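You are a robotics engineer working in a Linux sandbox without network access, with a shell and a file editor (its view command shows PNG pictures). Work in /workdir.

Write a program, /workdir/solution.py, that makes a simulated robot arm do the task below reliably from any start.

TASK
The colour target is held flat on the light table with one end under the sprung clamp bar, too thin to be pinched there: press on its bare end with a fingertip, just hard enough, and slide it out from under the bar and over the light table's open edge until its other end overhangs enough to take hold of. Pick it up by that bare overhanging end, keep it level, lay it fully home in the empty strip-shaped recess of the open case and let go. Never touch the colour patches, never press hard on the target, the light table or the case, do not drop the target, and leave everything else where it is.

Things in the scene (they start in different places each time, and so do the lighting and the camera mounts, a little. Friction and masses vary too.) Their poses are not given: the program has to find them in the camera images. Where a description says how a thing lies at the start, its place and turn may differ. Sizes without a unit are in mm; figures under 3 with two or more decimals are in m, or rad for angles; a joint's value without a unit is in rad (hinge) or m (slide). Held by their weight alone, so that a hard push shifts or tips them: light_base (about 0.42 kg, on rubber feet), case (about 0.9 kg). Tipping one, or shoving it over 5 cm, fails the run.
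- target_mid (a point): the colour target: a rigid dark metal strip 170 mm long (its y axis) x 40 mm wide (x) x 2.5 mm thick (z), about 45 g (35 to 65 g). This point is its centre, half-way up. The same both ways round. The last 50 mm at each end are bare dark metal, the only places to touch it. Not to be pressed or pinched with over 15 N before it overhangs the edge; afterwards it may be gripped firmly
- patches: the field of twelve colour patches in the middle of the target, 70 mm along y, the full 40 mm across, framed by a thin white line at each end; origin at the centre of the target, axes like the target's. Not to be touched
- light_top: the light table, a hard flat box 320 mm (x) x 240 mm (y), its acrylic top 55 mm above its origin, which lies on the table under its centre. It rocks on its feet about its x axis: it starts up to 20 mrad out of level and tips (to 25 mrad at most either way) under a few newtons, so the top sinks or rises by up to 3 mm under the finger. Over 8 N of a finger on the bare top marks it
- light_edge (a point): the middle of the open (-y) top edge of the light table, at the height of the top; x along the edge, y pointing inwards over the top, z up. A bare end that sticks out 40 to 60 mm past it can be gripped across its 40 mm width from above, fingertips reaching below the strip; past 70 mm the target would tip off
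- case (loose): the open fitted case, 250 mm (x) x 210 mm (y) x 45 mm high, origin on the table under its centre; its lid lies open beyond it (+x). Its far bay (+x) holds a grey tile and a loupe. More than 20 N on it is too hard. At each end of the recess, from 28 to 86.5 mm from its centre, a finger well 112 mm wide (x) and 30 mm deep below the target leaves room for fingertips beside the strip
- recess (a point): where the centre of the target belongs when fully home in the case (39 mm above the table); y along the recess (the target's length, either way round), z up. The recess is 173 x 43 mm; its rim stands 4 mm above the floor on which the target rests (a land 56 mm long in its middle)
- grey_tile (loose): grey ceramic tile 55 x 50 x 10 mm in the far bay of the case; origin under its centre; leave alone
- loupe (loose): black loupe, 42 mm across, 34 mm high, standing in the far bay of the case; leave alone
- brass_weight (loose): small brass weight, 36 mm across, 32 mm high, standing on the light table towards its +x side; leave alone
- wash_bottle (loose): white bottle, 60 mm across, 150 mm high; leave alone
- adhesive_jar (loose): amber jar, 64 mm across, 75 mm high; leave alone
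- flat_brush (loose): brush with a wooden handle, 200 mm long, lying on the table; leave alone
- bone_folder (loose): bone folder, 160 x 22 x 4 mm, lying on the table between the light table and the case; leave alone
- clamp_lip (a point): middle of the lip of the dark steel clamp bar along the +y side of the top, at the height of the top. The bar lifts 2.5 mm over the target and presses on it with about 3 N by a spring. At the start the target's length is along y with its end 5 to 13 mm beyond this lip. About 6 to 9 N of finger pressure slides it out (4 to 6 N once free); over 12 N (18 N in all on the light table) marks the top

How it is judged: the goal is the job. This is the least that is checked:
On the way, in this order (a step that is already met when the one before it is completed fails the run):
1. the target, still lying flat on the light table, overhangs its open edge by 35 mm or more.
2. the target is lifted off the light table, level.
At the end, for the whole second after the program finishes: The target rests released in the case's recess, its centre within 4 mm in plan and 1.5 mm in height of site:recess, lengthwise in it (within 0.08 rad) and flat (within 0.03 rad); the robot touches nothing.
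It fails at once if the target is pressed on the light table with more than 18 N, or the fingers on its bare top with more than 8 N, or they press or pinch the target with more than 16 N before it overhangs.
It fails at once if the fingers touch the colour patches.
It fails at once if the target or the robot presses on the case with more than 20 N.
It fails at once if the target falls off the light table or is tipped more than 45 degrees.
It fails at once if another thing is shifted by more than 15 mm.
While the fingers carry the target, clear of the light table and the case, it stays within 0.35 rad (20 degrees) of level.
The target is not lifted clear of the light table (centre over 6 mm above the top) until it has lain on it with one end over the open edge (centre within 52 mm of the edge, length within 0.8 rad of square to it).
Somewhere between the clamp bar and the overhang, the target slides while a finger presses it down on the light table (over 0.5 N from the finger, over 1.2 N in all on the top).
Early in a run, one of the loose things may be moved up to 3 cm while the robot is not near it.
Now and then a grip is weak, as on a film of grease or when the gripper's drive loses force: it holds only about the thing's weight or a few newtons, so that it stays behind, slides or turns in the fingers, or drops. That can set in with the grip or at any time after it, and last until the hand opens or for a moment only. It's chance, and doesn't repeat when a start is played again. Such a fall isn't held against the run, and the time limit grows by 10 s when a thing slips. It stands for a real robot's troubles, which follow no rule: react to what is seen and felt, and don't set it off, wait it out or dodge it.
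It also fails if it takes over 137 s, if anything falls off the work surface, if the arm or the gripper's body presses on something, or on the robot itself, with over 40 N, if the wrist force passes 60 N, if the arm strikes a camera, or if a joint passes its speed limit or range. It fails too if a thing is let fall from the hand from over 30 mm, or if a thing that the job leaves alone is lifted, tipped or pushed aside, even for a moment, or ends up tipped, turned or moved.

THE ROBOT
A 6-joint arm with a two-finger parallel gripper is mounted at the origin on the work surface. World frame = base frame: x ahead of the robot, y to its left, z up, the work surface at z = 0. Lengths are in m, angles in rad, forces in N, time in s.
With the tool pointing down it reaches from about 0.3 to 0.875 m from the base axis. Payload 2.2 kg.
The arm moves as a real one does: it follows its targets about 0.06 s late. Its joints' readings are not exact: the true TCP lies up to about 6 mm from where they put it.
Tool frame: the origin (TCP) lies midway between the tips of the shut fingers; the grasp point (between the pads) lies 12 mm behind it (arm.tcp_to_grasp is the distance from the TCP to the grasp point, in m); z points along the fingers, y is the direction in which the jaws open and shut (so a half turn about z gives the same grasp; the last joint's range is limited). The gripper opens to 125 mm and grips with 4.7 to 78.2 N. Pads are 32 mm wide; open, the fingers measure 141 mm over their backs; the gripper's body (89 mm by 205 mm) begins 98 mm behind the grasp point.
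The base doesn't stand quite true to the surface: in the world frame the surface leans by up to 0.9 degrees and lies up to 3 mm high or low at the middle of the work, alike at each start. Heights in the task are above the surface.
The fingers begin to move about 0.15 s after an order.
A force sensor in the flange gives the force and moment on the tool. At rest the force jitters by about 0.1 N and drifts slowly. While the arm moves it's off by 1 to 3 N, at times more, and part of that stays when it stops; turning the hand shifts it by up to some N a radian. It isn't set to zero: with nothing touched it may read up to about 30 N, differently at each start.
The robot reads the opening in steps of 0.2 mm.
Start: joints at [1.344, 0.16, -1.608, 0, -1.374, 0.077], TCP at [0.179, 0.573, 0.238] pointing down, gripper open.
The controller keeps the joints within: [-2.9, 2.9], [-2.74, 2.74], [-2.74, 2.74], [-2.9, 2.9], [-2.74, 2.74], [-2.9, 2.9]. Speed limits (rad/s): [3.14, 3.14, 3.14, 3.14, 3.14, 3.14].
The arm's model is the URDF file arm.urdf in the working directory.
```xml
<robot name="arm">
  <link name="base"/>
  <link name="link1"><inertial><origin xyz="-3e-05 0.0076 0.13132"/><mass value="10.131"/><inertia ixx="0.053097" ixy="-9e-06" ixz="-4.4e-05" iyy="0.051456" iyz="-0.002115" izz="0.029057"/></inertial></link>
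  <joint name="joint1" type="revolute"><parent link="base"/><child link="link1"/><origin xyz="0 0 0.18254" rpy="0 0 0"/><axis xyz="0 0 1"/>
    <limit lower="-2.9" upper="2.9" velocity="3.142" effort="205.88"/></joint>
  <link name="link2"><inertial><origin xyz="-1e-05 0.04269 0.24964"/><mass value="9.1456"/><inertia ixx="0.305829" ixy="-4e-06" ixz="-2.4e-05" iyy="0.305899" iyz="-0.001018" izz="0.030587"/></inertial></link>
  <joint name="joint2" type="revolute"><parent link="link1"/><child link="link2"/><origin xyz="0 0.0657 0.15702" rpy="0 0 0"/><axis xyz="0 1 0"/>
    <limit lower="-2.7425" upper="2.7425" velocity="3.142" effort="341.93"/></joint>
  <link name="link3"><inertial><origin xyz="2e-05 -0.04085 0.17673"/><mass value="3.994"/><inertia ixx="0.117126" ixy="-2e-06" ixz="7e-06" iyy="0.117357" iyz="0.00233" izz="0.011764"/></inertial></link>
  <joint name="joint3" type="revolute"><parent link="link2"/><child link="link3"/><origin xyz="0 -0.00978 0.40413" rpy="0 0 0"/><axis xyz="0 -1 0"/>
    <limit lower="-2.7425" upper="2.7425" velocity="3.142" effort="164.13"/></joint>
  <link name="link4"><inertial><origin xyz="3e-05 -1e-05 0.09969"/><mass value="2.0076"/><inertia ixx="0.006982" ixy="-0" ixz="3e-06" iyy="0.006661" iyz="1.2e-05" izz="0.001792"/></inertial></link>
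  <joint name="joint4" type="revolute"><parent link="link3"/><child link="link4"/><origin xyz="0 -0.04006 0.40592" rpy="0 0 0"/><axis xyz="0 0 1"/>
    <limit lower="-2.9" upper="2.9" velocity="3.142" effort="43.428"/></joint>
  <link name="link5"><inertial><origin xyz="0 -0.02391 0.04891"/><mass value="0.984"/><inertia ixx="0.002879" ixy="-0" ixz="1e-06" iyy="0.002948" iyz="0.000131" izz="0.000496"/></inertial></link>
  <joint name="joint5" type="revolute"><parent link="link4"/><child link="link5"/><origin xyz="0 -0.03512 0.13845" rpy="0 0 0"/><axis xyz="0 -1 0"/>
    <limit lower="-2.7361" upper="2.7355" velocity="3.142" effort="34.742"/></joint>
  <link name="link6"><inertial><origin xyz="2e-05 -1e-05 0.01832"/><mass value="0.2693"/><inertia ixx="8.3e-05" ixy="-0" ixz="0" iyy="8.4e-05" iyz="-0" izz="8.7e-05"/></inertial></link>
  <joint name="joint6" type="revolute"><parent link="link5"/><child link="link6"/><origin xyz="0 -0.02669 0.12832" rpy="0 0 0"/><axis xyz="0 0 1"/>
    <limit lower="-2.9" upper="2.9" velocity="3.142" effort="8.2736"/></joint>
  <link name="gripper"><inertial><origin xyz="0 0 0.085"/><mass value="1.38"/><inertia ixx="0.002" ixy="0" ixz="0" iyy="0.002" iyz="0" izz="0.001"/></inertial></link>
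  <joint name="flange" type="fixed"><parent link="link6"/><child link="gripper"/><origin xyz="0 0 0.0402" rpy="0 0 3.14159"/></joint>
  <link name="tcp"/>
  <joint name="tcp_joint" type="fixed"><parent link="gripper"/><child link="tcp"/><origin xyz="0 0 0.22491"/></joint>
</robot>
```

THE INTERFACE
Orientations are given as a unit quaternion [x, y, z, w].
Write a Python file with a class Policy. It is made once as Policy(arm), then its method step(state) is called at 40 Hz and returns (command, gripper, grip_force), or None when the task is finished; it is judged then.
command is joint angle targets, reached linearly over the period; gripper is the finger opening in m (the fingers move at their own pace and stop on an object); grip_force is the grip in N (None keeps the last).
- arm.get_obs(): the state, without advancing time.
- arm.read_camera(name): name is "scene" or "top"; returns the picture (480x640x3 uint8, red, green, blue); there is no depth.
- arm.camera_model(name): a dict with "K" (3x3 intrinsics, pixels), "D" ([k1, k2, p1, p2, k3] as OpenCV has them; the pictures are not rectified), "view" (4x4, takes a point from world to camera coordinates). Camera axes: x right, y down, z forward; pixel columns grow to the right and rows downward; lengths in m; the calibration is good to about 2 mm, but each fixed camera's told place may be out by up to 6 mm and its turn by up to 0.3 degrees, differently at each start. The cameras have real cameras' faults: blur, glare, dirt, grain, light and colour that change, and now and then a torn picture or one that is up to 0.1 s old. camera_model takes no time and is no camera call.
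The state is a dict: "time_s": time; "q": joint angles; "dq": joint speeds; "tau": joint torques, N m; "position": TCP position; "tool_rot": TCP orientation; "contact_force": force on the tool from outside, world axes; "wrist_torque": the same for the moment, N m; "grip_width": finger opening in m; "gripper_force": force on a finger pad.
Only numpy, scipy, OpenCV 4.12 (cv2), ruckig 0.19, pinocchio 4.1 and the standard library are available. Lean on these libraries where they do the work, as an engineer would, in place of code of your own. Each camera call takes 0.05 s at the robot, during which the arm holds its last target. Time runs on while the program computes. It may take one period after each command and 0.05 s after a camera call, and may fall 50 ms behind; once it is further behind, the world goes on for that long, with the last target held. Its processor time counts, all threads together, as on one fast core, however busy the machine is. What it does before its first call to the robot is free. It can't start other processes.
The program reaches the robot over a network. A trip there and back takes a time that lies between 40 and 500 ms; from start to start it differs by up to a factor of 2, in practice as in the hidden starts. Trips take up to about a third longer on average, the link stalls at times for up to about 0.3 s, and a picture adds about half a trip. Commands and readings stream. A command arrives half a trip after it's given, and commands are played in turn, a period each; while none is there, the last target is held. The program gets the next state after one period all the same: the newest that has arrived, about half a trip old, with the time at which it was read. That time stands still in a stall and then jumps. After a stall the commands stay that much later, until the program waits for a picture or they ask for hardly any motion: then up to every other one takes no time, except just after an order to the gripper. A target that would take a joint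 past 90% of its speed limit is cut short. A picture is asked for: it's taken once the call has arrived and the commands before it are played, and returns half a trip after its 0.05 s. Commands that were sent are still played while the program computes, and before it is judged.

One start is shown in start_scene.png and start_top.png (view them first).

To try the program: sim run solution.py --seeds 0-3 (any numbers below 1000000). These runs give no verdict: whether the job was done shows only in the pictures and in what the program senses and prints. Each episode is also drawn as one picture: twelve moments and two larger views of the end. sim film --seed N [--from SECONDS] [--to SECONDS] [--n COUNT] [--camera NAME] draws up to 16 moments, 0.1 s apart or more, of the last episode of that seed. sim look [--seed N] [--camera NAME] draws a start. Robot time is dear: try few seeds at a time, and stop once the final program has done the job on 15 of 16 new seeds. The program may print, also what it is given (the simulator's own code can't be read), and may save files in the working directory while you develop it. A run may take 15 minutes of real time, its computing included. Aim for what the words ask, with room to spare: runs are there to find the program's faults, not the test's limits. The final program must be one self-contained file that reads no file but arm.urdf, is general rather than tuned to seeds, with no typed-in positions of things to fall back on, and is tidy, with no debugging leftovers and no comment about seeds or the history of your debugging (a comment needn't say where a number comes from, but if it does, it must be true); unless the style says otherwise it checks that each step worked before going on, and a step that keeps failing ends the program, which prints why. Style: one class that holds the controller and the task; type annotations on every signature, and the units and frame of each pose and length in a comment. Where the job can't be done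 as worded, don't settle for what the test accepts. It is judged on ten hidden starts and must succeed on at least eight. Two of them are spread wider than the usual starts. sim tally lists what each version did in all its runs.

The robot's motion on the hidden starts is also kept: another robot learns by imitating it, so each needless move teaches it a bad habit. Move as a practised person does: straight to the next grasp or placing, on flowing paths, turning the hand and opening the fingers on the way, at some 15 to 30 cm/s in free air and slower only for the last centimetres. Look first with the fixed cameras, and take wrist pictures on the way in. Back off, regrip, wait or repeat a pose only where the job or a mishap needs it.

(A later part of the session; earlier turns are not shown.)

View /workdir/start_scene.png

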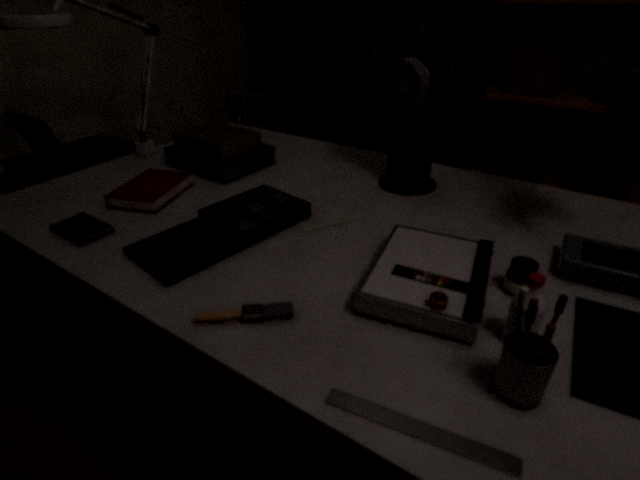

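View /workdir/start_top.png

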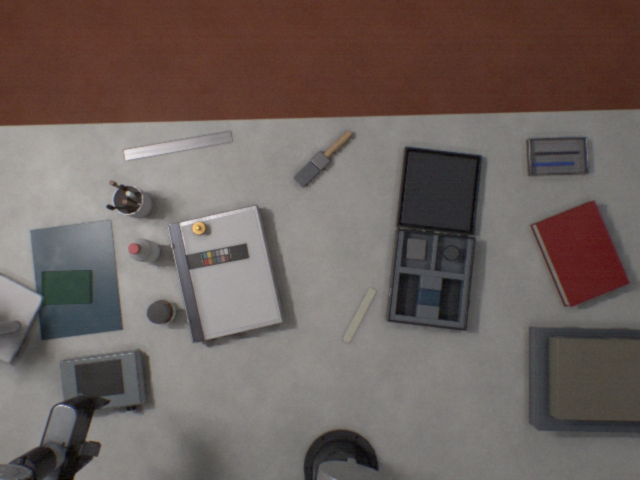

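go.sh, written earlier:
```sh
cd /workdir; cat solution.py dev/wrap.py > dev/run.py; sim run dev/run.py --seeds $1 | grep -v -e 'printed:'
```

```bash
cd /workdir && sim look --seed 7011 --camera top; ls -t pics | head; wc -l solution.py; cat dev/go.sh; cat dev/t6.py; cat dev/t9.py
```

```bash
cd /workdir && cat solution.py | head -450
```

```bash
cd /workdir && cat solution.py | tail -n +451
```

```text
picture: /workdir/pics/look_110.png
look_110.png
film_89_7015.png
film_89_7014.png
film_89_7013.png
film_89_7012.png
film_89_7010.png
film_89_7009.png
film_89_7008.png
film_89_7007.png
film_89_7006.png
966 solution.py
cd /workdir; cat solution.py dev/wrap.py > dev/run.py; sim run dev/run.py --seeds $1 | grep -v -e 'printed:'
import sys;sys.path[:0]=['dev','.']
from t1 import *
sm=lambda im:cv2.GaussianBlur(im.astype(np.float32),(0,0),.6)
D=load()[0];P=S.Policy(A(D));T=[]
for f in sorted(glob.glob('looks/*.png')):
    im=cv2.imread(f)[...,::-1];p=sm(im);t,l,q=P.find_clamped_target(p);r,q2=P.find_case(p);P.target,P.lip=t,l
    print(f[6:9],t[[0,1,3]].round(2),r[[0,1,3]].round(2),'%.2f %.2f tuck %.1f dyaw %.2f'%(q,q2,P.tuck()*1e3,t[3]-l[3]))
    a=im[...,::-1].copy()
    for p_ in(t,r): cv2.circle(a,tuple(P.project('top',p_[:3]).astype(int).tolist()),4,(0,255,0),-1)
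    cv2.putText(a,f[6:9],(90,130),0,.7,(0,255,255),2);T.append(cv2.resize(a[100:400,80:600],None,fx=.6,fy=.6))
cv2.imwrite('dev/v.png',np.vstack([np.hstack(T[i:i+6]) for i in range(0,48,6)]))
import sys;sys.path[:0]=['dev','.']
from t1 import *
sm=lambda im:cv2.GaussianBlur(im.astype(np.float32),(0,0),.6)
for f in sorted(glob.glob('data/r_*')):
    D=pickle.load(open(f,'rb'));P=S.Policy(A(D));P.arm.read_camera=lambda n:D['pics'][0][1];P.survey();t,l=P.target,P.lip
    out=f[7:12];sc=[p for p in D['pics'] if p[0]=='scene'][:4]
    for k,(c,im,o,g) in enumerate(sc):
        pic=sm(im)
        if k==0: t0=time.process_time();s,pi,q=P.find_rocked_target(pic,.04);P.offset['scene']=(s-t)*S.FLAT;out+=' %.2fs'%(time.process_time()-t0)
        elif k<3:
            if k==1: g1=g.copy();base=t+.011*np.array([np.sin(l[3]),-np.cos(l[3]),0,0])
            P.target=base+(g-g1)*S.FLAT;s,pi,q=P.find_rocked_target(pic,.03);out+=' slip%5.1f'%(P.relative(P.target+P.target_shift(),s)[1]*1e3)
        elif g[3]>1:
            P.target=P.rocked(P.target,pi);d=P.displacement(pic,.0225);eye=P.cameras['scene']['centre']-P.target[:3]
            out+=' sag %s'%(None if d is None else round(float(d@eye[:2]*eye[2]/(eye[:2]@eye[:2]))*1e3,1))+' level %s; if 9mm low %s'%(P.level(pic,.0225),P.level(pic,.0318))
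    print(out)
```

```text
"""Slide a colour target off a light table, pick it up and lay it in its case.

Units are m, rad, N and s throughout.  Unless a comment says otherwise, positions are in the
*table frame*: the robot's base frame, tilted and shifted so that the work surface is z = 0.
A *pose* is [x, y, z, yaw] in that frame, and also serves as a frame of its own.

  hand    the TCP; yaw is the heading of the tool's x axis (along the pads' width)
  target  the middle of its upper face; -y points to the end that is gripped
  lip     the middle of the clamp bar's lip; -y points to the light table's open edge
  recess  its middle, at the height of its rim; +x points to the lid

The cameras and the joint readings disagree by a centimetre or so.  Each precise move is
therefore measured within one picture: fingertips against target in the scene camera, held
target against recess in the top camera.
"""
from __future__ import annotations

from collections import deque
from typing import Any, Generator, Sequence

import cv2
import numpy as np
import pinocchio as pin
from ruckig import InputParameter, Ruckig, Trajectory
from scipy.interpolate import BSpline
from scipy.ndimage import gaussian_filter1d
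from scipy.optimize import least_squares

Array = np.ndarray
Motion = Generator[None, None, Any]  # yields once per control period

DT = 0.025
UP = np.array([0.0, 0.0, 1.0, 0.0])  # added to a pose to raise it
FLAT = np.array([1.0, 1.0, 0.0, 0.0])  # keeps the horizontal part of a difference of poses

# The work surface in the base frame, measured by touch: slopes along x and y, height at the base.
SURFACE_SLOPE = (-0.015, -0.0055)
SURFACE_HEIGHT = 0.004

# Target: half sizes and thickness.
HALF_LENGTH, HALF_WIDTH, THICKNESS = 0.085, 0.020, 0.0025
# The part of the target that is matched by its patches (half sizes), and the grid it is sampled on.
PATCH_WINDOW, PATCH_CELL = (0.016, 0.044), 0.002
# Light table: height of the top, half sizes, distance of the lip from the centre, greatest tilt.
TOP_HEIGHT, TOP_HALF_SIZE, LIP_FROM_CENTRE, ROCK = 0.055, (0.160, 0.120), 0.0865, 0.025
# Case: heights of its shell, of the recess's rim and of the upper face of a seated target.
CASE_HEIGHT, RIM_HEIGHT, SEAT_HEIGHT = 0.045, 0.04175, 0.04025
CASE_HALF_SIZE, CASE_FROM_RECESS = (0.125, 0.105), 0.047
# Shut fingertips: half sizes along the tool's x and y, and how far above the TCP they seem to end.
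TIP_HALF_WIDTH, TIP_HALF_DEPTH, TIP_RISE = 0.016, 0.008, 0.0018

PRESS_CLAMPED, PRESS_FREE = 7.5, 5.0  # finger pressure while the target slides
PRESS_LIMIT = 12.0  # more marks the light table
FRICTION_PRESS = 4.5  # the part of the pressure that the friction of the moving joints supplies
OVERHANG = 0.053  # how far the target's end is pushed past the open edge
GRIP_FROM_CENTRE = 0.0615  # TCP from the target's centre, along it
GRIP_DEPTH = 0.012  # TCP below the target's upper face
GRIP_LEAN = 0.15  # the wrist leans away from the target, out of the top camera's way
GRIP_FORCE = 22.0
JAWS_OPEN, JAWS_SHUT = 0.062, 0.030  # either side of the target's width; both fit the finger wells
CARRY_HEIGHT = 0.068  # of the TCP; low, so that a target that slips has not far to fall
TURN_RADIUS = 0.16  # a turn of the hand counts as an arc of this radius when a move is timed


class Policy:
    """Controller and task.  The task is a generator that sets the hand's goal once a period.

    A step that keeps failing raises RuntimeError, which ends the program with its message.
    """

    def __init__(self, arm: Any) -> None:
        cv2.setNumThreads(1)
        self.arm = arm
        self.model = pin.buildModelFromUrdf("arm.urdf")
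        self.data = self.model.createData()
        self.tcp = self.model.getFrameId("tcp")
        tilt = pin.exp3(np.array([SURFACE_SLOPE[1], -SURFACE_SLOPE[0], 0.0]))
        self.base_from_table = pin.SE3(tilt, np.array([0.0, 0.0, SURFACE_HEIGHT]))
        self.cameras = {name: dict(arm.camera_model(name)) for name in ("top", "scene")}
        for camera in self.cameras.values():
            camera["view"] = camera["view"] @ self.base_from_table.homogeneous
            camera["centre"] = np.linalg.inv(camera["view"])[:3, 3]

        self.state = arm.get_obs()
        self.forces: deque[float] = deque(maxlen=60)  # vertical force readings since the last picture
        self.force_zero = 0.0
        # What is commanded.  The lean turns the hand from the vertical about the tool's y axis.
        self.joints = np.array(self.state["q"], float)
        self.goal = self.hand()
        self.advance = np.zeros(4)  # of the goal in the last period of a move
        self.lean = 0.0
        self.opening = float(self.state["grip_width"])

        # Poses as the top camera sees them; survey() sets them.
        self.target = self.lip = self.recess = np.zeros(4)
        self.patches: dict[str, Array] = {}  # the look of the patch field, as each camera matches it
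        self.pitch = 0.0  # by how much the target's +y end points up where it lies
        # Where each camera sees a thing, less where the joint readings put it (a pose difference).
        self.offset = {name: np.zeros(4) for name in self.cameras}
        self.sighted = False  # whether the two cameras have been tied together on the target
        # The grip: +1 if the tool's x axis points along the target's +y, else -1; TCP below its face.
        self.side, self.depth = 1, GRIP_DEPTH
        self.felt_floor = False  # whether the target was last lowered as far as the recess's floor
        self.task = self.run()

    def step(self, state: dict[str, Any]) -> tuple[Array, float, float] | None:
        """Advance the task by one period."""
        if state["time_s"] > self.state["time_s"] or not self.forces:
            self.forces.append(float(state["contact_force"][2]))
        self.state = state
        try:
            next(self.task)
        except StopIteration:
            return None
        except RuntimeError as error:
            print(f"Stopped: {error}")
            return None
        self.joints = self.solve()
        return self.joints, self.opening, GRIP_FORCE

    # ------------------------------------------------------------------ task

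    def run(self) -> Motion:
        """The whole job.  Whenever the target is lost on the way, it is found and picked up again."""
        self.survey()
        yield from self.slide_out()
        for _ in range(4):
            lifted = yield from self.pick_up()
            if lifted and (yield from self.carry()) and (yield from self.seat()):
                yield from self.release()
                if self.seen_home(0.002 if self.felt_floor else 0.0012):
                    break
            yield from self.find_again(other_end=not lifted)
            if np.linalg.norm((self.target - self.recess)[:2]) < 0.005 and self.seen_home(0.0012):
                break
            if self.on_light_table() and self.overhang() < OVERHANG - 0.010:
                yield from self.slide_out()
        else:
            raise RuntimeError("the target keeps slipping or will not go into the recess")
        print("The target is in the recess.")

    def survey(self) -> None:
        """Find the target, the clamp bar and the recess, and learn the look of the patches."""
        for _ in range(4):
            picture = self.picture("top")
            self.target, self.lip, target_quality = self.find_clamped_target(picture)
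            self.recess, case_quality = self.find_case(picture)
            if min(target_quality, case_quality) > 0.6 and 0.0 < self.tuck() < 0.02:
                self.patches = {"top": self.patch_texture("top", picture, self.target),
                                "scene": self.patch_texture("top", self.to_colours(picture), self.target)}
                return
        raise RuntimeError("the top camera does not show the clamped target and the open case")

    def slide_out(self) -> Motion:
        """Push the target by its inner end until the other end overhangs the open edge."""
        for attempt in range(4):
            yield from self.sight_fingers()
            if (yield from self.push(extra_force=min(attempt, 2) * 1.0)):
                return
            print("The target did not follow the finger; pressing again.")
        raise RuntimeError("the target does not slide under the finger")

    def sight_fingers(self) -> Motion:
        """Bring the shut fingers over the inner end and see them against it in the scene camera."""
        spot = self.press_spot()
        eye = self.relative(self.target, self.cameras["scene"]["centre"]) - spot
        aside = max(0.0, 0.02 - 0.1 * eye[1] / np.hypot(*eye[:2]))  # keeps the bar from behind them
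        hover = self.compose(self.target, spot + [0, -aside, 0.04]) - self.offset["top"]
        self.opening = 0.0
        if np.linalg.norm((hover - self.goal)[:2]) > 0.15:  # pass over the bottles
            above = hover + max(self.goal[2] - hover[2], 0.05) * UP
            yield from self.move(0.35 * self.goal + 0.65 * above, above, hover, lean=0.0)
        else:
            yield from self.move(np.r_[self.goal[:2], hover[2], self.goal[3]], hover, lean=0.0)
        for enough in (0.65, 0.6, 0.55, 0.5):
            yield from self.hold(0.25)
            picture, hand = self.picture("scene"), self.hand()
            seen, self.pitch, target_quality = self.find_rocked_target(picture, 0.04)
            shift = self.target_shift() if self.sighted else (seen - self.target) * FLAT
            tips, finger_quality = self.find_fingers(self.to_grey(picture), hand + self.offset["top"] + shift)
            if min(target_quality, finger_quality) > enough:
                break
            yield from self.move(self.goal + 0.008 * UP)  # the tips may have merged with the dark target
        else:
            raise RuntimeError("the scene camera does not show the fingertips and the target")
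        self.offset["scene"] = (tips - hand) * FLAT
        self.offset["top"] = self.offset["scene"] - shift
        if self.sighted:
            self.target = self.rocked(seen - shift, 0.0)
        self.sighted = True

    def push(self, extra_force: float) -> Motion:
        """Press on the inner end and slide the target out; returns whether it now overhangs."""
        spot = self.compose(self.target, self.press_spot()) - self.offset["top"]
        yield from self.move(spot + 0.018 * UP, spot + 0.002 * UP, speed=0.10, end_speed=0.004)
        self.tare()
        if not (yield from self.creep(spot[2] - 0.010, felt=3.5, most=5.0 + extra_force)):
            return False
        # The first stroke is too short to reach the patches, should the finger slip.
        unloaded = self.pitch
        for longest in (0.011, np.inf):
            if not (yield from self.drag(min(longest, OVERHANG - self.overhang()), extra_force)):
                break
            yield from self.hold(0.15)
            if self.look_for_slip() > 0.007 or self.overhang() > OVERHANG - 0.002:
                break
        self.pitch += 0.3 * (unloaded - self.pitch)  # the light table springs part of the way back
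        self.target = self.rocked(self.target, self.pitch)
        return self.overhang() > OVERHANG - 0.008

    def drag(self, length: float, extra_force: float) -> Motion:
        """Move the pressing finger towards the open edge, holding its pressure; False if it can't."""
        table = self.light_table() - self.offset["top"]
        direction = np.array([np.sin(table[3]), -np.cos(table[3]), 0.0, 0.0])
        speed, trim = 0.0, 0.0
        for _ in range(round(15 / DT)):
            if length <= 0:
                return True
            clamped = self.tuck() > -0.002
            wanted = (PRESS_CLAMPED if clamped else PRESS_FREE) + extra_force
            hand, error = self.hand(), wanted - self.pressure()
            if self.pressure() > PRESS_LIMIT:
                return False
            trim = np.clip(trim + 0.7 * np.clip(error, -3, 3) * DT, -5, 5)
            # The readings are late.  The pressed top rises as far as its pivot and then tips over.
            now, then = (abs(self.relative(table, pose)[1] + 0.012) for pose in (self.goal, hand))
            surface = hand[2] + ROCK * (then - now)
            lead = (wanted - FRICTION_PRESS + trim + 0.2 * error) / self.stiffness()
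            self.goal[2] += 0.5 * (surface - lead - self.goal[2])
            aim = min(0.015 if clamped else 0.035, np.sqrt(0.1 * length) + 0.001) * (error < 3.2)
            speed += np.clip(aim - speed, -0.1 * DT, 0.05 * DT)
            length -= speed * DT
            self.goal = self.goal + speed * DT * direction
            self.target = self.target + speed * DT * direction
            yield
        return False

    def look_for_slip(self) -> float:
        """How far the target has lagged behind the finger; updates its pose and pitch."""
        for _ in range(3):
            seen, self.pitch, quality = self.find_rocked_target(self.picture("scene"), 0.03)
            if quality > 0.55:
                break
        else:
            raise RuntimeError("the scene camera does not show the sliding target")
        seen = seen - self.target_shift()
        across, slip, _ = self.relative(self.target, seen)
        if abs(across) > 0.005 or abs(seen[3] - self.target[3]) > 0.04:
            self.target = seen
        elif abs(slip) > 0.005:  # anything less is within the picture's error
            self.target = self.compose(self.target, [0, slip, 0])
        return float(slip)

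    def pick_up(self) -> Motion:
        """Grip the target's -y end across its width and lift it; returns whether it came along."""
        turn = {side: max(abs(self.wrist_turn(pose, side)) for pose in (self.target, self.recess))
                for side in (1, -1)}
        self.side = 1 if turn[1] < max(2.6, turn[-1]) else -1  # +1 hides less from the top camera
        grip = self.grip_pose(self.target, self.pitch, GRIP_DEPTH) - self.offset["top"]
        if self.on_light_table() and self.overhang() < 0.068:
            return (yield from self.pick_overhanging(grip))
        return (yield from self.pick_fallen(grip))

    def pick_overhanging(self, grip: Array) -> Motion:
        """Take the target off the light table with the hand at pose `grip`, gripping again if it slips."""
        self.depth = self.target[2] - grip[2]
        yield from self.reach(grip, GRIP_LEAN)
        for attempt in range(3):
            if not (yield from self.close_jaws()):
                break
            yield from self.move(np.r_[grip[:2], CARRY_HEIGHT, grip[3]], speed=0.10)
            yield from self.hold(0.15)
            picture = self.picture("scene")
            if self.holding():
                if (self.gripping_firmly() and self.level(picture, CARRY_HEIGHT - grip[2])) or attempt == 2:
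                    return True
                print("The grip is weak or the target has turned in it; gripping again.")
            else:
                shift = self.displacement(picture, 0.0)
                if shift is None or np.linalg.norm(shift) > 0.008:
                    break
                print("The target has stayed behind; gripping again.")
                yield from self.open_jaws()
            yield from self.move(grip, speed=0.06)
            yield from self.open_jaws()
        return False

    def pick_fallen(self, grip: Array) -> Motion:
        """Feel down towards pose `grip`, pinch the target as deep as there is room for, and lift it."""
        x, y, _ = np.abs(self.relative(self.recess, grip + self.offset["top"]))
        over_well = x < 0.012 and 0.046 < y < 0.069 and abs(np.sin(self.target[3] - self.recess[3])) < 0.15
        lean = GRIP_LEAN if over_well else 0.0
        yield from self.reach(grip + (GRIP_DEPTH + 0.006) * UP, lean + self.pitch)
        yield from self.hold(0.8)
        self.tare()
        touched = yield from self.creep(grip[2], felt=2.0, most=8.0)
        # On the work surface the tips stay pressed down, or they would ride over the thin edge.
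        # On the case they must not: closing would drag it along.
        if touched and self.hand()[2] > 0.5 * CASE_HEIGHT:
            clear = np.r_[self.goal[:2], self.hand()[2] + 0.0002, self.goal[3]]
            yield from self.move(clear + 0.003 * UP)  # a shorter move would not overcome the joints' friction
            yield from self.hold(0.3)
            yield from self.move(clear, speed=0.006)
        self.depth = GRIP_DEPTH - (max(self.goal[2], 0.0) - grip[2])
        if not (yield from self.close_jaws()):
            return False
        height = CARRY_HEIGHT + 0.035  # lets the target swing round over the brass weight
        yield from self.move(np.r_[self.goal[:2], height, self.goal[3]], speed=0.12, lean=self.side * lean)
        return True

    def reach(self, pose: Array, lean: float) -> Motion:
        """Rise, cross over and come down to `pose`, turning the hand and opening it on the way."""
        height = max(pose[2], TOP_HEIGHT) + 0.04
        start = np.r_[self.goal[:2], max(height, self.goal[2]), self.goal[3]]
        above = np.r_[pose[:2], height, pose[3]]
        for _ in self.move(start, above, 0.5 * (above + pose), pose, speed=0.22, lean=self.side * lean):
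            if self.goal[2] > height - 0.025:
                self.opening = JAWS_OPEN
            yield

    def displacement(self, picture: Array, rise: float) -> Array | None:
        """How far (x, y) a scene picture shows the target from being `rise` above its place.

        None if its patches cannot be made out there, as in the hand's shadow in dim light.
        """
        expected = self.target + self.target_shift() + rise * UP
        seen, match = self.find_patches("scene", picture, expected, (0.025, 0.025), 0.3)
        return (seen - expected)[:2] if match > 0.55 else None

    def level(self, picture: Array, rise: float) -> bool:
        """False if a scene picture shows that the target's middle has risen well short of `rise`."""
        shift = self.displacement(picture, rise)
        if shift is None:
            return True
        eye = self.cameras["scene"]["centre"] - self.target[:3]  # what sags seems to come nearer
        return bool(shift @ eye[:2] * eye[2] / (eye[:2] @ eye[:2]) < 0.007)

    def carry(self) -> Motion:
        """Carry the target lengthwise to just above the recess; returns whether it is still held."""
        hover = self.grip_pose(self.recess, 0.0, 0.0) - self.offset["top"]
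        hover[2] = CASE_HEIGHT + 0.010
        lead = 0.3 * np.linalg.norm((hover - self.goal)[:2])
        leave = self.compose(self.goal, [-self.side * lead * self.on_light_table(), 0, 0])
        arrive = self.compose(hover, [self.side * lead, 0, self.goal[2] - hover[2]])
        if not (yield from self.while_holding(self.move(leave, arrive, hover))):
            yield from self.brake()
            return False
        yield from self.hold(0.25)
        return True

    def seat(self) -> Motion:
        """Line the target up with the recess and lower it home; returns False if it has been lost."""
        home = SEAT_HEIGHT - self.depth  # height of the TCP
        for attempt in range(6):
            seen = self.sight_held_target(resting=attempt > 0)
            if seen is None:
                if attempt == 0 and self.holding():  # put it down, to look at it with the arm away
                    yield from self.hold(0.5)
                    self.tare()
                    yield from self.while_holding(self.creep(home, felt=2.0, most=8.5))
                return False
            hand = self.hand()
            error = np.abs(self.relative(self.recess, seen)[:2]).max()
            turn = self.recess[3] - seen[3]
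            self.felt_floor = hand[2] < home + 0.0015
            if attempt > 0 and abs(turn) < 0.035 and error < (0.0013 if self.felt_floor else 0.0005):
                break
            held, aim = (self.compose(pose, [0, -GRIP_FROM_CENTRE, 0]) for pose in (seen, self.recess))
            down = np.r_[hand[:2] + (aim - held)[:2], home, self.goal[3] + turn]
            if attempt == 0:
                self.offset["top"] = (held - hand) * FLAT
            if not (yield from self.while_holding(self.lower(down, again=attempt > 0))):
                return False
        return True

    def lower(self, down: Array, again: bool) -> Motion:
        """Take the hand over pose `down` and lower it until the target rests; `again` lifts it off first."""
        if again:
            over = np.r_[down[:2], max(self.hand()[2] + 0.003, down[2] + 0.006), down[3]]
            yield from self.move(np.r_[self.goal[:2], over[2] + 0.002, self.goal[3]], over + 0.002 * UP, over,
                                 speed=0.03)
            yield from self.hold(0.6)
        else:
            yield from self.move(np.r_[down[:2], self.goal[2], down[3]], down + 0.005 * UP,
                                 speed=0.06, end_speed=0.004)
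            self.tare()
        # The firmer press of a second try also levels a target that has drooped in the fingers.
        yield from self.creep(down[2] - 0.004, felt=4.0 if again else 2.0, most=8.5)
        self.goal[2] = max(self.goal[2], self.hand()[2] - 0.0003)

    def sight_held_target(self, resting: bool) -> Array | None:
        """Update the recess's pose and return the held target's, or None if it is not in the hand."""
        for _ in range(3):
            picture = self.picture("top")
            if not self.holding():
                return None
            hand = self.hand()
            expected = self.compose(hand, [self.side * GRIP_FROM_CENTRE, 0, self.depth]) + self.offset["top"]
            if resting:  # if the hand is too high, the target is either on the rim or drooping
                expected[2] = SEAT_HEIGHT + 0.5 * max(expected[2] - SEAT_HEIGHT, 0.0)
            expected[3] = self.recess[3] + self.wrap(hand[3] - self.side * np.pi / 2 - self.recess[3])
            seen, match = self.find_patches("top", picture, expected, (0.025, 0.025), 0.2)
            if match > 0.5 and self.track_case(picture):
                return seen
        return None

    def release(self) -> Motion:
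        """Let go and withdraw."""
        yield from self.open_jaws()
        yield from self.move(self.goal + 0.03 * UP, self.compose(self.goal, [-self.side * 0.04, 0, 0.08]),
                             speed=0.2)

    def seen_home(self, tolerance: float) -> bool:
        """Whether the top camera shows the target in the recess, within `tolerance` of its middle."""
        expected = np.r_[self.recess[:2], SEAT_HEIGHT, self.recess[3]]
        for _ in range(2):
            picture = self.picture("top")
            seen, match = self.find_patches("top", picture, expected, (0.02, 0.02), 0.2)
            if match > 0.55 and self.track_case(picture):
                error = np.abs(self.relative(self.recess, seen)[:2]).max()
                if error < tolerance and abs(seen[3] - self.recess[3]) < 0.06:
                    return True
        return False

    def find_again(self, other_end: bool) -> Motion:
        """Let go, clear the top camera's view and find where and how the target has come to lie.

        With `other_end`, the end that was tried last is avoided if there is a choice.
        """
        print("The target is not where it should be; looking for it.")
        yield from self.open_jaws()
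        clear = self.compose(self.recess, [-0.03, -0.14, 0.12]) - self.offset["top"]
        clear[3] = self.goal[3]
        yield from self.move(np.r_[self.goal[:2], clear[2], clear[3]], clear, lean=0.0)
        middle = np.r_[0.5 * (self.lip + self.recess)[:2], 0.03, 0.0]
        for _ in range(3):
            picture = self.picture("top")
            seen, match = self.find_patches("top", picture, middle, (0.28, 0.5), np.pi)
            if match > 0.6:
                break
        else:
            raise RuntimeError("the target is lost, or lies face down")
        self.track_case(picture)
        heading = self.target[3] + np.pi if other_end else self.recess[3]
        for _ in range(2):  # where it seems to be depends on how high it lies
            seen, _ = self.find_patches("top", picture, self.resting_pose(seen, heading), (0.02, 0.02), 0.1)
        self.target = seen

    def resting_pose(self, seen: Array, heading: float) -> Array:
        """The target's pose `seen` at the height of what it lies on; also sets the pitch.
```

```text

        It is turned end for end if need be, so that its -y end is the one to grip.
        """
        along = np.linspace(-HALF_LENGTH, HALF_LENGTH, 70)
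        line = self.place(seen, np.outer(along, [0, 1, 0]))
        ground = np.zeros(len(along))
        case = self.compose(self.recess, [CASE_FROM_RECESS, 0, 0])
        gaps = []
        for box, half, height in ((self.light_table(), TOP_HALF_SIZE, TOP_HEIGHT),
                                  (case, CASE_HALF_SIZE, RIM_HEIGHT)):
            gaps.append((np.abs(self.relative(box, line)[:, :2]) - half).max(1))
            ground[gaps[-1] < 0] = height
        gap = np.min(gaps, axis=0)
        # It rests on the two points, one either side of its centre, that hold the centre highest.
        y0, y1 = along[along < 0, None], along[along > 0]
        z0, z1 = ground[along < 0, None], ground[along > 0]
        slopes = (z1 - z0) / (y1 - y0)
        heights = z0 - slopes * y0
        pitch, height = float(np.arctan(slopes.flat[heights.argmax()])), heights.max()
        if abs(pitch) > 0.55:
            raise RuntimeError("the target has fallen so that it stands too steeply to be picked up")
        if abs(pitch) > 0.01:  # by the lower end
            flip = pitch < 0
        elif height > CASE_HEIGHT:  # by the end towards the light table's open edge
            flip = np.cos(seen[3] - self.lip[3]) < 0
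        elif height > 0 or min(gap[0], gap[-1]) > 0.03:  # by either: its yaw is kept near `heading`
            flip = np.cos(seen[3] - heading) < 0
        else:  # by the end with more room
            flip = gap[-1] > gap[0]
        if flip:
            self.patches = {name: look[::-1, ::-1].copy() for name, look in self.patches.items()}
        self.pitch = abs(pitch)
        return np.r_[seen[:2], height + THICKNESS, self.wrap(seen[3] + np.pi * flip)]

    # ------------------------------------------------------------------ where things are

    def light_table(self) -> Array:
        """Pose of the middle of the light table's top, which is over the line it rocks about."""
        return self.compose(self.lip, [0, -LIP_FROM_CENTRE, TOP_HEIGHT - self.lip[2]])

    def rocked(self, pose: Array, pitch: float) -> Array:
        """`pose` at the height of the target's face when the light table is tilted by `pitch`."""
        height = TOP_HEIGHT + THICKNESS + pitch * self.relative(self.light_table(), self.target)[1]
        return np.r_[pose[:2], height, pose[3]]

    def on_light_table(self) -> bool:
        """Whether the target's centre was over the light table when it was last found."""
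        return bool(np.all(np.abs(self.relative(self.light_table(), self.target)[:2]) < TOP_HALF_SIZE))

    def tuck(self) -> float:
        """How far the target's inner end lies beyond the lip."""
        return float(self.relative(self.lip, self.place(self.target, [0, HALF_LENGTH, 0]))[1])

    def overhang(self) -> float:
        """How far the target's outer end lies beyond the open edge."""
        end = self.place(self.target, [0, -HALF_LENGTH, 0])
        return float(-self.relative(self.light_table(), end)[1] - TOP_HALF_SIZE[1])

    def press_spot(self) -> Array:
        """Where to press, in the target's frame: clear of the bar and far from the patches."""
        return np.array([0.0, HALF_LENGTH - max(self.tuck(), 0.0) - 0.005 - TIP_HALF_DEPTH, 0.0])

    def target_shift(self) -> Array:
        """Where the scene camera sees a thing, less where the top camera sees it."""
        return self.offset["scene"] - self.offset["top"]

    def wrist_turn(self, target: Array, side: int) -> float:
        """About the angle of the last joint when a target at pose `target` is gripped from `side`."""
        x, y, _ = self.place(target, [0, -GRIP_FROM_CENTRE, 0])
        return self.wrap(np.arctan2(y, x) + 0.09 - target[3] - side * np.pi / 2)

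    def grip_pose(self, target: Array, pitch: float, depth: float) -> Array:
        """The hand's pose for gripping a target at pose `target` with the TCP `depth` below its face."""
        x, y, z = self.place(target, [0, -GRIP_FROM_CENTRE * np.cos(pitch),
                                      -GRIP_FROM_CENTRE * np.sin(pitch) - depth])
        heading = np.arctan2(y, x)
        return np.array([x, y, z, heading + self.wrap(target[3] + self.side * np.pi / 2 - heading)])

    # ------------------------------------------------------------------ arm and gripper

    def hand(self) -> Array:
        """The hand's pose by the latest joint readings."""
        pin.framesForwardKinematics(self.model, self.data, np.asarray(self.state["q"], float))
        tool = self.base_from_table.actInv(self.data.oMf[self.tcp])
        return np.r_[tool.translation, np.arctan2(tool.rotation[1, 0], tool.rotation[0, 0])]

    def solve(self) -> Array:
        """The joint angles, near those last commanded, that put the hand at its goal."""
        c, s = np.cos(self.goal[3]), np.sin(self.goal[3])
        rotation = np.array([[c, s, 0], [s, -c, 0], [0, 0, -1.0]]) @ pin.exp3(np.array([0, self.lean, 0]))
        goal = self.base_from_table * pin.SE3(rotation, self.goal[:3])
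        joints = self.joints
        for _ in range(30):
            pin.framesForwardKinematics(self.model, self.data, joints)
            error = pin.log6(self.data.oMf[self.tcp].actInv(goal)).vector
            if np.abs(error).max() < 1e-7:
                break
            jacobian = pin.computeFrameJacobian(self.model, self.data, joints, self.tcp)
            change = np.linalg.solve(jacobian.T @ jacobian + 1e-6 * np.eye(6), jacobian.T @ error)
            joints = joints + change / max(1.0, 3 * np.abs(change).max())
        return joints

    def move(self, *corners: Array, speed: float = 0.28, end_speed: float = 0.0,
             lean: float | None = None) -> Motion:
        """Move smoothly to the last of the poses `corners`, cutting round the ones before it."""
        points = np.c_[[self.goal, *corners], np.full(len(corners) + 1, self.lean)]
        points[min(2, len(corners)):, 4] = self.lean if lean is None else lean
        degree = min(2, len(corners))
        knots = np.r_[np.zeros(degree), np.linspace(0, 1, len(points) - degree + 1), np.ones(degree)]
        path = BSpline(knots, points, degree)
        grid = np.linspace(0, 1, 200)
        chords = np.diff(path(grid), axis=0) * [1, 1, 1, TURN_RADIUS, 2 * TURN_RADIUS]
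        steps = np.linalg.norm(chords, axis=1) + 1e-9
        # Bends are taken more slowly, by counting them as longer than they are.
        bend = np.linalg.norm(np.gradient(chords / steps[:, None], axis=0), axis=1) / steps
        distance = np.cumsum(steps)
        squared = np.minimum(speed ** 2, 0.6 / (bend + 1e-9))
        squared = (squared + 1.0 * np.abs(distance - distance[:, None])).min(1)
        lengths = np.r_[0, np.cumsum(steps * speed / gaussian_filter1d(np.sqrt(squared), 4))]
        limits, timing = InputParameter(1), Trajectory(1)
        limits.target_position, limits.target_velocity = [lengths[-1]], [end_speed]
        limits.max_velocity, limits.max_acceleration, limits.max_jerk = [speed], [0.6], [3.0]
        Ruckig(1).calculate(limits, timing)
        for time in np.linspace(0, timing.duration, int(timing.duration / DT) + 2)[1:]:
            point = path(np.interp(timing.at_time(time)[0][0], lengths, grid))
            self.advance, self.goal, self.lean = point[:4] - self.goal, point[:4], point[4]
            yield

    def while_holding(self, motion: Motion) -> Motion:
        """Run a motion, breaking it off if the target leaves the jaws; returns whether it is still held."""
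        for _ in motion:
            if not self.holding():
                return False
            yield
        return True

    def brake(self) -> Motion:
        """Bring a move that has been broken off to rest."""
        for share in np.linspace(1, 0, 10):
            self.goal = self.goal + share * self.advance
            yield

    @staticmethod
    def hold(seconds: float) -> Motion:
        """Keep the present goal."""
        for _ in range(round(seconds / DT)):
            yield

    def creep(self, floor: float, felt: float, most: float) -> Motion:
        """Lower the hand until it feels `felt` or is down at height `floor`; returns whether it touched.

        The goal is kept so close to the latest reading that the force stays near `most` at worst,
        however late that reading is.
        """
        for _ in range(round(20 / DT)):
            height = self.hand()[2]
            if self.pressure() > felt:
                return True
            if height < floor + 0.0003:
                break
            lowest = max(height - most / self.stiffness(), floor)
            self.goal[2] = min(self.goal[2], max(self.goal[2] - 0.004 * DT, lowest))
            yield
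        return False

    def tare(self) -> None:
        """Take the recent force readings, made in free air, as zero."""
        self.force_zero = float(np.median(self.forces))

    def pressure(self) -> float:
        """The force with which the hand presses down."""
        return float(np.mean(list(self.forces)[-3:])) - self.force_zero

    def stiffness(self) -> float:
        """How fast the force grows (N/m) when the hand is commanded down into something hard."""
        return 4400 / float(np.hypot(*self.goal[:2]))

    def close_jaws(self) -> Motion:
        """Close gently, so as not to knock the target; returns whether the pads hold it."""
        for _ in range(round(1.8 / DT)):
            self.opening = max(self.opening - 0.05 * DT, JAWS_SHUT)
            yield
            if self.gripping_firmly():
                break
        self.opening = JAWS_SHUT
        return self.holding()

    def open_jaws(self) -> Motion:
        """Open gently, until the pads are seen to be clear of the target."""
        self.opening = max(self.opening, self.state["grip_width"] - 0.002)
        for _ in range(round(2.0 / DT)):
            if self.opening == JAWS_OPEN and self.state["grip_width"] > 2 * HALF_WIDTH + 0.004:
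                return
            self.opening = min(self.opening + 0.06 * DT, JAWS_OPEN)
            yield
        raise RuntimeError("the gripper does not open")

    def holding(self) -> bool:
        """Whether the closing jaws stand at the target's width."""
        return bool(abs(self.state["grip_width"] - 2 * HALF_WIDTH - 0.001) < 0.005)

    def gripping_firmly(self) -> bool:
        """Whether the pads press with a good part of the force that is asked for."""
        return bool(self.state["gripper_force"] > 0.5 * GRIP_FORCE)

    def picture(self, name: str) -> Array:
        """A lightly smoothed picture; also brings the state up to date."""
        picture = self.arm.read_camera(name)
        self.state = self.arm.get_obs()
        self.forces.clear()
        self.forces.append(float(self.state["contact_force"][2]))
        return cv2.GaussianBlur(picture.astype(np.float32), (0, 0), 0.6)

    # ------------------------------------------------------------------ geometry

    @staticmethod
    def wrap(angle: float) -> float:
        """The same angle within +-pi."""
        return float((angle + np.pi) % (2 * np.pi) - np.pi)

    @staticmethod
    def place(pose: Array, points: Any) -> Array:
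        """Points (..., 3) given in the frame `pose`, in the table frame."""
        c, s = np.cos(pose[3]), np.sin(pose[3])
        return np.asarray(points) @ np.array([[c, s, 0], [-s, c, 0], [0, 0, 1]]) + pose[:3]

    @staticmethod
    def relative(pose: Array, points: Array) -> Array:
        """Points (..., 3) of the table frame, or the origin of a pose, in the frame `pose`."""
        c, s = np.cos(pose[3]), np.sin(pose[3])
        return (points[..., :3] - pose[:3]) @ np.array([[c, -s, 0], [s, c, 0], [0, 0, 1]])

    def compose(self, pose: Array, point: Any) -> Array:
        """`pose` moved to a point given in its own frame."""
        return np.r_[self.place(pose, point), pose[3]]

    def project(self, name: str, points: Array) -> Array:
        """Pixels (..., 2) at which a camera sees points (..., 3) of the table frame."""
        camera = self.cameras[name]
        local = points @ camera["view"][:3, :3].T + camera["view"][:3, 3]
        ray = local[..., :2] / local[..., 2:]
        r2 = (ray * ray).sum(-1, keepdims=True)
        k1, k2, _, _, k3 = camera["D"]
        ray = ray * (1 + r2 * (k1 + r2 * (k2 + r2 * k3)))
        return ray * np.diag(camera["K"])[:2] + camera["K"][:2, 2]

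    # ------------------------------------------------------------------ outlines
    # An outline is an array (n, 2, 3) of short edge pieces in an object's frame.  Seen from the
    # camera, the brighter side lies to the left of each piece.

    @staticmethod
    def outline(lines: Sequence[Any], piece: float = 0.012) -> Array:
        """Cut lines (start, end) into pieces about `piece` long."""
        pieces = []
        for start, end in np.asarray(lines, float):
            count = max(1, round(np.linalg.norm(end - start) / piece))
            knots = np.linspace(start, end, count + 1)
            pieces.append(np.stack([knots[:-1], knots[1:]], 1))
        return np.concatenate(pieces)

    @staticmethod
    def along_x(y: float, x0: float, x1: float, bright: int, z: float = 0.0) -> Array:
        """A line at `y` whose brighter side is towards `bright` * y."""
        return np.array([[x0, y, z], [x1, y, z]])[::bright]

    @staticmethod
    def along_y(x: float, y0: float, y1: float, bright: int, z: float = 0.0) -> Array:
        """A line at `x` whose brighter side is towards `bright` * x."""
        return np.array([[x, y0, z], [x, y1, z]])[::-bright]

    def target_outline(self, name: str, pose: Array) -> Array:
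        """The target's dark ends as a camera sees them at `pose`, less what the bar may cover."""
        eye = self.relative(pose, self.cameras[name]["centre"])
        lines = [self.along_x(-HALF_LENGTH, -0.017, 0.017, -1, -THICKNESS * (eye[1] < -HALF_LENGTH))]
        for side in (-1, 1):
            z = -THICKNESS * (side * eye[0] > HALF_WIDTH)  # a side that faces the camera shows
            lines += [self.along_y(side * HALF_WIDTH, y0, y1, side, z)
                      for y0, y1 in ((-0.082, -0.040), (0.040, 0.067))]
        return self.outline(lines, 0.009)

    def bar_outline(self) -> Array:
        """The clamp bar, in the lip's frame."""
        return self.outline([self.along_x(0.0, -0.15, 0.15, -1), self.along_x(0.029, -0.15, 0.15, 1),
                             self.along_y(0.158, 0.004, 0.025, 1), self.along_y(-0.158, 0.004, 0.025, -1)])

    def case_outline(self) -> Array:
        """The edges of the case's wells, land and far bay that a target does not hide (recess frame)."""
        lines = [self.along_x(0.0865, 0.076, 0.160, 1), self.along_x(-0.0865, 0.076, 0.160, -1)]
        for side in (-1, 1):
            low, high = sorted((side * 0.033, side * 0.081))
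            lines += [self.along_y(0.056, low, high, 1), self.along_y(-0.056, low, high, -1),
                      self.along_y(0.072, low, high, -1)]
            low, high = sorted((side * 0.030, side * 0.052))
            lines += [self.along_x(0.0865, low, high, 1), self.along_x(-0.0865, low, high, -1),
                      self.along_x(-0.028, low, high, 1)]
        return self.outline(lines)

    def finger_outline(self, pose: Array) -> Array:
        """The silhouette of the shut fingers in the scene camera, in the frame of the hand at `pose`."""
        sx, sy = np.sign(self.relative(pose, self.cameras["scene"]["centre"])[:2])
        near = np.array([sx * TIP_HALF_WIDTH, sy * TIP_HALF_DEPTH, TIP_RISE])
        left, right = (near * [1, -1, 1], near * [-1, 1, 1])[::int(sx * sy)]
        rise = [np.array([0.0, np.sign(corner[1]) * 0.0025, 0.06]) for corner in (left, right)]
        sides = [(left + 0.06 * rise[0], left + rise[0]), (right + rise[1], right + 0.06 * rise[1])]
        tip = [(0.85 * a + 0.15 * b, 0.15 * a + 0.85 * b) for a, b in ((right, near), (near, left))]
        return np.concatenate([self.outline(sides, 0.008), self.outline(tip, 0.003)])

    # ------------------------------------------------------------------ vision
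    # The finders return a pose and a quality between 0 and 1.

    def find_clamped_target(self, picture: Array) -> tuple[Array, Array, float]:
        """The target and the lip, anywhere in front of the arm in a top picture."""
        grey = self.to_grey(picture)
        ahead = np.array([0.55, 0.0, TOP_HEIGHT + THICKNESS, 0.0])
        tee = np.concatenate([self.target_outline("top", ahead), self.outline(
            [self.along_x(0.076, -0.10, -0.03, -1), self.along_x(0.076, 0.03, 0.10, -1),
             self.along_x(0.105, -0.10, 0.10, 1)], 0.02)])
        target = self.search("top", grey, tee, ahead, (0.33, 0.6), 1.0, 0.005)
        edges = self.target_outline("top", target)
        target = self.search("top", grey, edges, target, (0.012, 0.012), 0.15, 0.002)
        target, target_quality = self.fit("top", grey, edges, target)
        lip = self.compose(target, [0, 0.076, 0.002])
        lip = self.search("top", grey, self.bar_outline(), lip, (0.1, 0.015), 0.2, 0.003)
        lip, lip_quality = self.fit("top", grey, self.bar_outline(), lip)
        return target, lip, min(target_quality, lip_quality)

    def find_case(self, picture: Array) -> tuple[Array, float]:
        """The recess, anywhere in front of the arm in a top picture."""
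        grey = self.to_grey(picture)
        ahead = np.array([0.55, 0.0, RIM_HEIGHT, 0.0])
        edges = self.case_outline()
        shell = self.outline([self.along_y(-0.078, -0.1, 0.1, -1), self.along_x(0.107, -0.07, 0.16, 1),
                              self.along_x(-0.107, -0.07, 0.16, -1)], 0.03)
        recess = self.search("top", grey, np.concatenate([edges, shell]), ahead, (0.33, 0.6), 1.0, 0.005)
        recess = self.search("top", grey, edges, recess, (0.012, 0.012), 0.08, 0.002)
        return self.fit("top", grey, edges, recess)

    def track_case(self, picture: Array) -> bool:
        """Update the recess's pose from a top picture in which the arm may hide its -y side."""
        grey = self.to_grey(picture)
        edges = self.case_outline()
        edges = edges[edges[:, :, 1].mean(1) > -0.06]
        recess, quality = self.fit("top", grey, edges, self.recess)
        if quality < 0.7:  # it may have been moved
            moved = self.search("top", grey, edges, self.recess, (0.04, 0.04), 0.2, 0.002)
            moved, moved_quality = self.fit("top", grey, edges, moved)
            if moved_quality > quality:
                recess, quality = moved, moved_quality
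        if quality > 0.55:
            self.recess = recess
        return quality > 0.55

    def find_rocked_target(self, picture: Array, reach: float) -> tuple[Array, float, float]:
        """The target on the light table, within `reach` of its place in a scene picture; and its pitch.

        From the side, a tilt of the light table looks like a turn of the target.
        """
        grey = self.to_grey(picture)
        expected = self.rocked(self.target + self.target_shift(), 0.0)
        edges = self.target_outline("scene", expected)
        pose = self.search("scene", grey, edges, expected, (reach, reach), 0.15, 0.002)
        pose, _ = self.fit("scene", grey, edges, pose)
        eye = self.relative(pose, self.cameras["scene"]["centre"])
        pitch = float(np.clip((pose[3] - expected[3]) * eye[2] / eye[0], -ROCK, ROCK))
        edges[..., 2] += pitch * edges[..., 1]
        pose, quality = self.fit("scene", grey, edges, self.rocked(pose, pitch))
        # Lengthwise the outline has only the free end to go by, which sheen can wash out.
        centre, match = self.find_patches("scene", picture, pose, (0.004, reach), 0.0)
        along = self.relative(pose, centre)[1]
        if match > 0.55:
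            pose = self.compose(pose, [0, along if abs(along) > 0.005 else 0.5 * along, 0])
        return pose, pitch, quality

    def find_fingers(self, grey: Array, around: Array) -> tuple[Array, float]:
        """The shut fingers, near the pose `around` and at its height, in a scene picture."""
        edges = self.finger_outline(around)
        ends = self.project("scene", self.place(around, edges))
        normal = self.normals(ends)
        steps = np.arange(-0.03, 0.0301, 0.002)
        shifts = np.stack([*np.meshgrid(steps, steps), np.zeros((len(steps),) * 2)], -1).reshape(-1, 3)
        pixels = self.project("scene", self.place(around, edges.mean(1)) + shifts[:, None])
        outside, inside = (self.sample(grey, pixels + side * 1.5 * normal) for side in (1, -1))
        score = np.minimum((outside - inside) / (outside + inside + 5), 0.4).sum(1)
        return self.fit("scene", grey, edges, around + np.r_[shifts[score.argmax()], 0], turns=False)

    def find_patches(self, name: str, picture: Array, around: Array, half: Sequence[float],
                     turn: float) -> tuple[Array, float]:
        """The target by its patches, within +-`half` and +-`turn` of `around` and at its height."""
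        patches = self.patches[name]
        if name == "scene":  # from the side, sheen and shadows swamp the patches' brightness
            picture = self.to_colours(picture)
        margin = int(np.hypot(*PATCH_WINDOW) / PATCH_CELL) + 1
        view, points = self.plan_view(name, picture, around, np.add(half, margin * PATCH_CELL), PATCH_CELL)
        view -= cv2.GaussianBlur(view, (0, 0), 0.008 / PATCH_CELL)
        view /= np.sqrt(cv2.blur((view * view).mean(2), (margin, margin)) + 1)[..., None]
        middle = (np.array(patches.shape[1::-1]) - 1) / 2
        best, pose = -np.inf, around
        for yaw in np.linspace(-turn, turn, 2 * int(turn / 0.12) + 3):
            warp = cv2.getRotationMatrix2D(tuple(middle), np.degrees(yaw), 1.0)
            warp[:, 2] += margin - middle
            template = cv2.warpAffine(patches, warp, (2 * margin + 1,) * 2)
            _, score, _, (j, i) = cv2.minMaxLoc(cv2.matchTemplate(view, template, cv2.TM_CCORR))
            if score > best:
                best, pose = score, np.r_[points[i + margin, j + margin], around[3] + yaw]
        units = np.array([[0.0005, 0, 0, 0], [0, 0.0005, 0, 0], [0, 0, 0, 0.015]])

        def misfit(x: Array) -> Array:
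            return (self.patch_texture(name, picture, pose + x @ units) - patches).ravel()

        def slopes(x: Array) -> Array:
            return np.stack([(misfit(x + unit) - misfit(x - unit)) / 2 for unit in np.eye(3)], 1)

        result = least_squares(misfit, np.zeros(3), slopes, loss="cauchy", f_scale=0.6, ftol=1e-4,
                               max_nfev=10)
        return pose + result.x @ units, float(1 - 0.5 * np.mean(result.fun ** 2))

    def patch_texture(self, name: str, picture: Array, pose: Array) -> Array:
        """The patch field as a picture shows it at `pose`, free of shading and exposure."""
        view, _ = self.plan_view(name, picture, pose, PATCH_WINDOW, PATCH_CELL)
        view = view - cv2.GaussianBlur(view, (0, 0), 0.008 / PATCH_CELL)
        return view / (view.std() + 1e-6)

    def search(self, name: str, grey: Array, outline: Array, around: Array, half: Sequence[float],
               turn: float, cell: float) -> Array:
        """The pose within +-`half` and +-`turn` of `around` at which an outline matches best."""
        radius = np.linalg.norm(outline[..., :2], axis=-1).max()
        margin = int(radius / cell) + 2
        view, points = self.plan_view(name, grey, around, np.add(half, margin * cell), cell)
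        view = cv2.GaussianBlur(np.log(np.maximum(view, 0) + 0.1 * grey.mean()), (0, 0), 0.8)
        gx, gy = np.gradient(view)
        scale = 1 / (np.hypot(gx, gy) + 0.05)
        gx, gy = gx * scale, gy * scale
        rows, cols = view.shape[0] - 2 * margin, view.shape[1] - 2 * margin
        best, found = -np.inf, around
        for yaw in np.linspace(-turn, turn, 2 * int(turn * radius / cell / 1.5) + 3):
            ends = self.place(np.array([0, 0, 0, yaw]), outline)[..., :2]
            cells = np.rint(ends.mean(1) / cell).astype(int) + margin
            score = np.zeros((rows, cols), np.float32)
            for (i, j), (nx, ny) in zip(cells, self.normals(ends).tolist()):
                score -= nx * gx[i:i + rows, j:j + cols] + ny * gy[i:i + rows, j:j + cols]
            i, j = np.unravel_index(score.argmax(), score.shape)
            if score[i, j] > best:
                best, found = score[i, j], np.r_[points[i + margin, j + margin], around[3] + yaw]
        return found

    def fit(self, name: str, grey: Array, outline: Array, pose: Array,
            turns: bool = True) -> tuple[Array, float]:
        """Refine x, y and yaw of `pose` on the image's edges; also the share of pieces that agree."""
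        middles = outline.mean(1)
        units = np.array([0.002, 0.002, 0.0, 0.02 * turns])
        guess = np.zeros(4)  # x, y, the swelling of dark areas by blur (px), yaw

        def misfit(x: Array) -> Array:
            pixels = self.project(name, self.place(pose + x * units, middles))
            return ((pixels - edges) * normal).sum(1) + x[2]

        def cost(x: Array) -> Array:
            return np.r_[weight * misfit(x), 0.02 * x, 0.5 * x[2]]

        for reach, tolerance in ((2.5, 0.8), (1.5, 0.3), (1.0, 0.25)):  # px
            edges, normal, contrast = self.find_edges(name, grey, outline, pose + guess * units, reach)
            weight = np.clip(contrast / 0.1, 0, 1)
            guess = least_squares(cost, guess, loss="cauchy", f_scale=tolerance, max_nfev=10).x
        agree = (np.abs(misfit(guess)) < 0.6) & (contrast > 0.03)
        return pose + guess * units, float(agree.mean())

    def find_edges(self, name: str, grey: Array, outline: Array, pose: Array,
                   reach: float) -> tuple[Array, Array, Array]:
        """Per piece: the pixel of the strongest edge within `reach` px, its normal and its contrast."""
        ends = self.project(name, self.place(pose, outline))
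        middle, span, normal = ends.mean(1), ends[:, 1] - ends[:, 0], self.normals(ends)
        offsets = np.arange(-reach - 0.75, reach + 0.76, 0.25)
        along = np.linspace(-0.375, 0.375, 4)
        pixels = (middle[:, None, None] + along[:, None, None] * span[:, None, None]
                  + offsets[:, None] * normal[:, None, None])
        profile = self.sample(grey, pixels).mean(1)
        slope = profile[:, 4:] - profile[:, :-4]
        peak = slope[:, 1:-1].argmax(1) + 1
        before, top, after = (slope[np.arange(len(slope)), peak + k] for k in (-1, 0, 1))
        shift = 0.5 * (after - before) / np.maximum(2 * top - before - after, 1e-6)
        contrast = np.where((top >= before) & (top >= after), top, 0) / (profile.mean(1) + 5)
        offset = offsets[peak + 2] + 0.25 * np.clip(shift, -1, 1)
        return middle + offset[:, None] * normal, normal, contrast

    def plan_view(self, name: str, image: Array, pose: Array, half: Sequence[float],
                  cell: float) -> tuple[Array, Array]:
        """The image rectified on the x-y plane of `pose`, and each cell's point in the table frame."""
        xs, ys = (np.arange(-round(h / cell), round(h / cell) + 1) * cell for h in half)
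        local = np.stack([*np.meshgrid(xs, ys, indexing="ij"), np.zeros((len(xs), len(ys)))], -1)
        points = self.place(pose, local)
        return self.sample(image, self.project(name, points)), points

    @staticmethod
    def normals(ends: Array) -> Array:
        """Unit normals of pieces (n, 2, 2): to their left in a picture, to their right in x and y."""
        span = ends[:, 1] - ends[:, 0]
        return span[:, ::-1] * [1, -1] / np.linalg.norm(span, axis=1, keepdims=True)

    @staticmethod
    def sample(image: Array, pixels: Array) -> Array:
        """The image's values at pixels (..., 2)."""
        grid = pixels.reshape(-1, pixels.shape[-2], 2).astype(np.float32)
        values = cv2.remap(image, grid, None, cv2.INTER_CUBIC, borderMode=cv2.BORDER_REPLICATE)
        return values.reshape(pixels.shape[:-1] + image.shape[2:])

    @staticmethod
    def to_colours(picture: Array) -> Array:
        """The picture white-balanced on its surroundings, with most of its brightness taken out."""
        surroundings = cv2.blur(picture, (61, 61)) + 1
        balanced = picture * (surroundings.mean(2, keepdims=True) / surroundings)
        return cv2.GaussianBlur(balanced - 0.88 * balanced.mean(2, keepdims=True), (0, 0), 0.7)

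    @staticmethod
    def to_grey(picture: Array) -> Array:
        """Brightness."""
        return picture @ np.array([0.27, 0.5, 0.23], np.float32)
```

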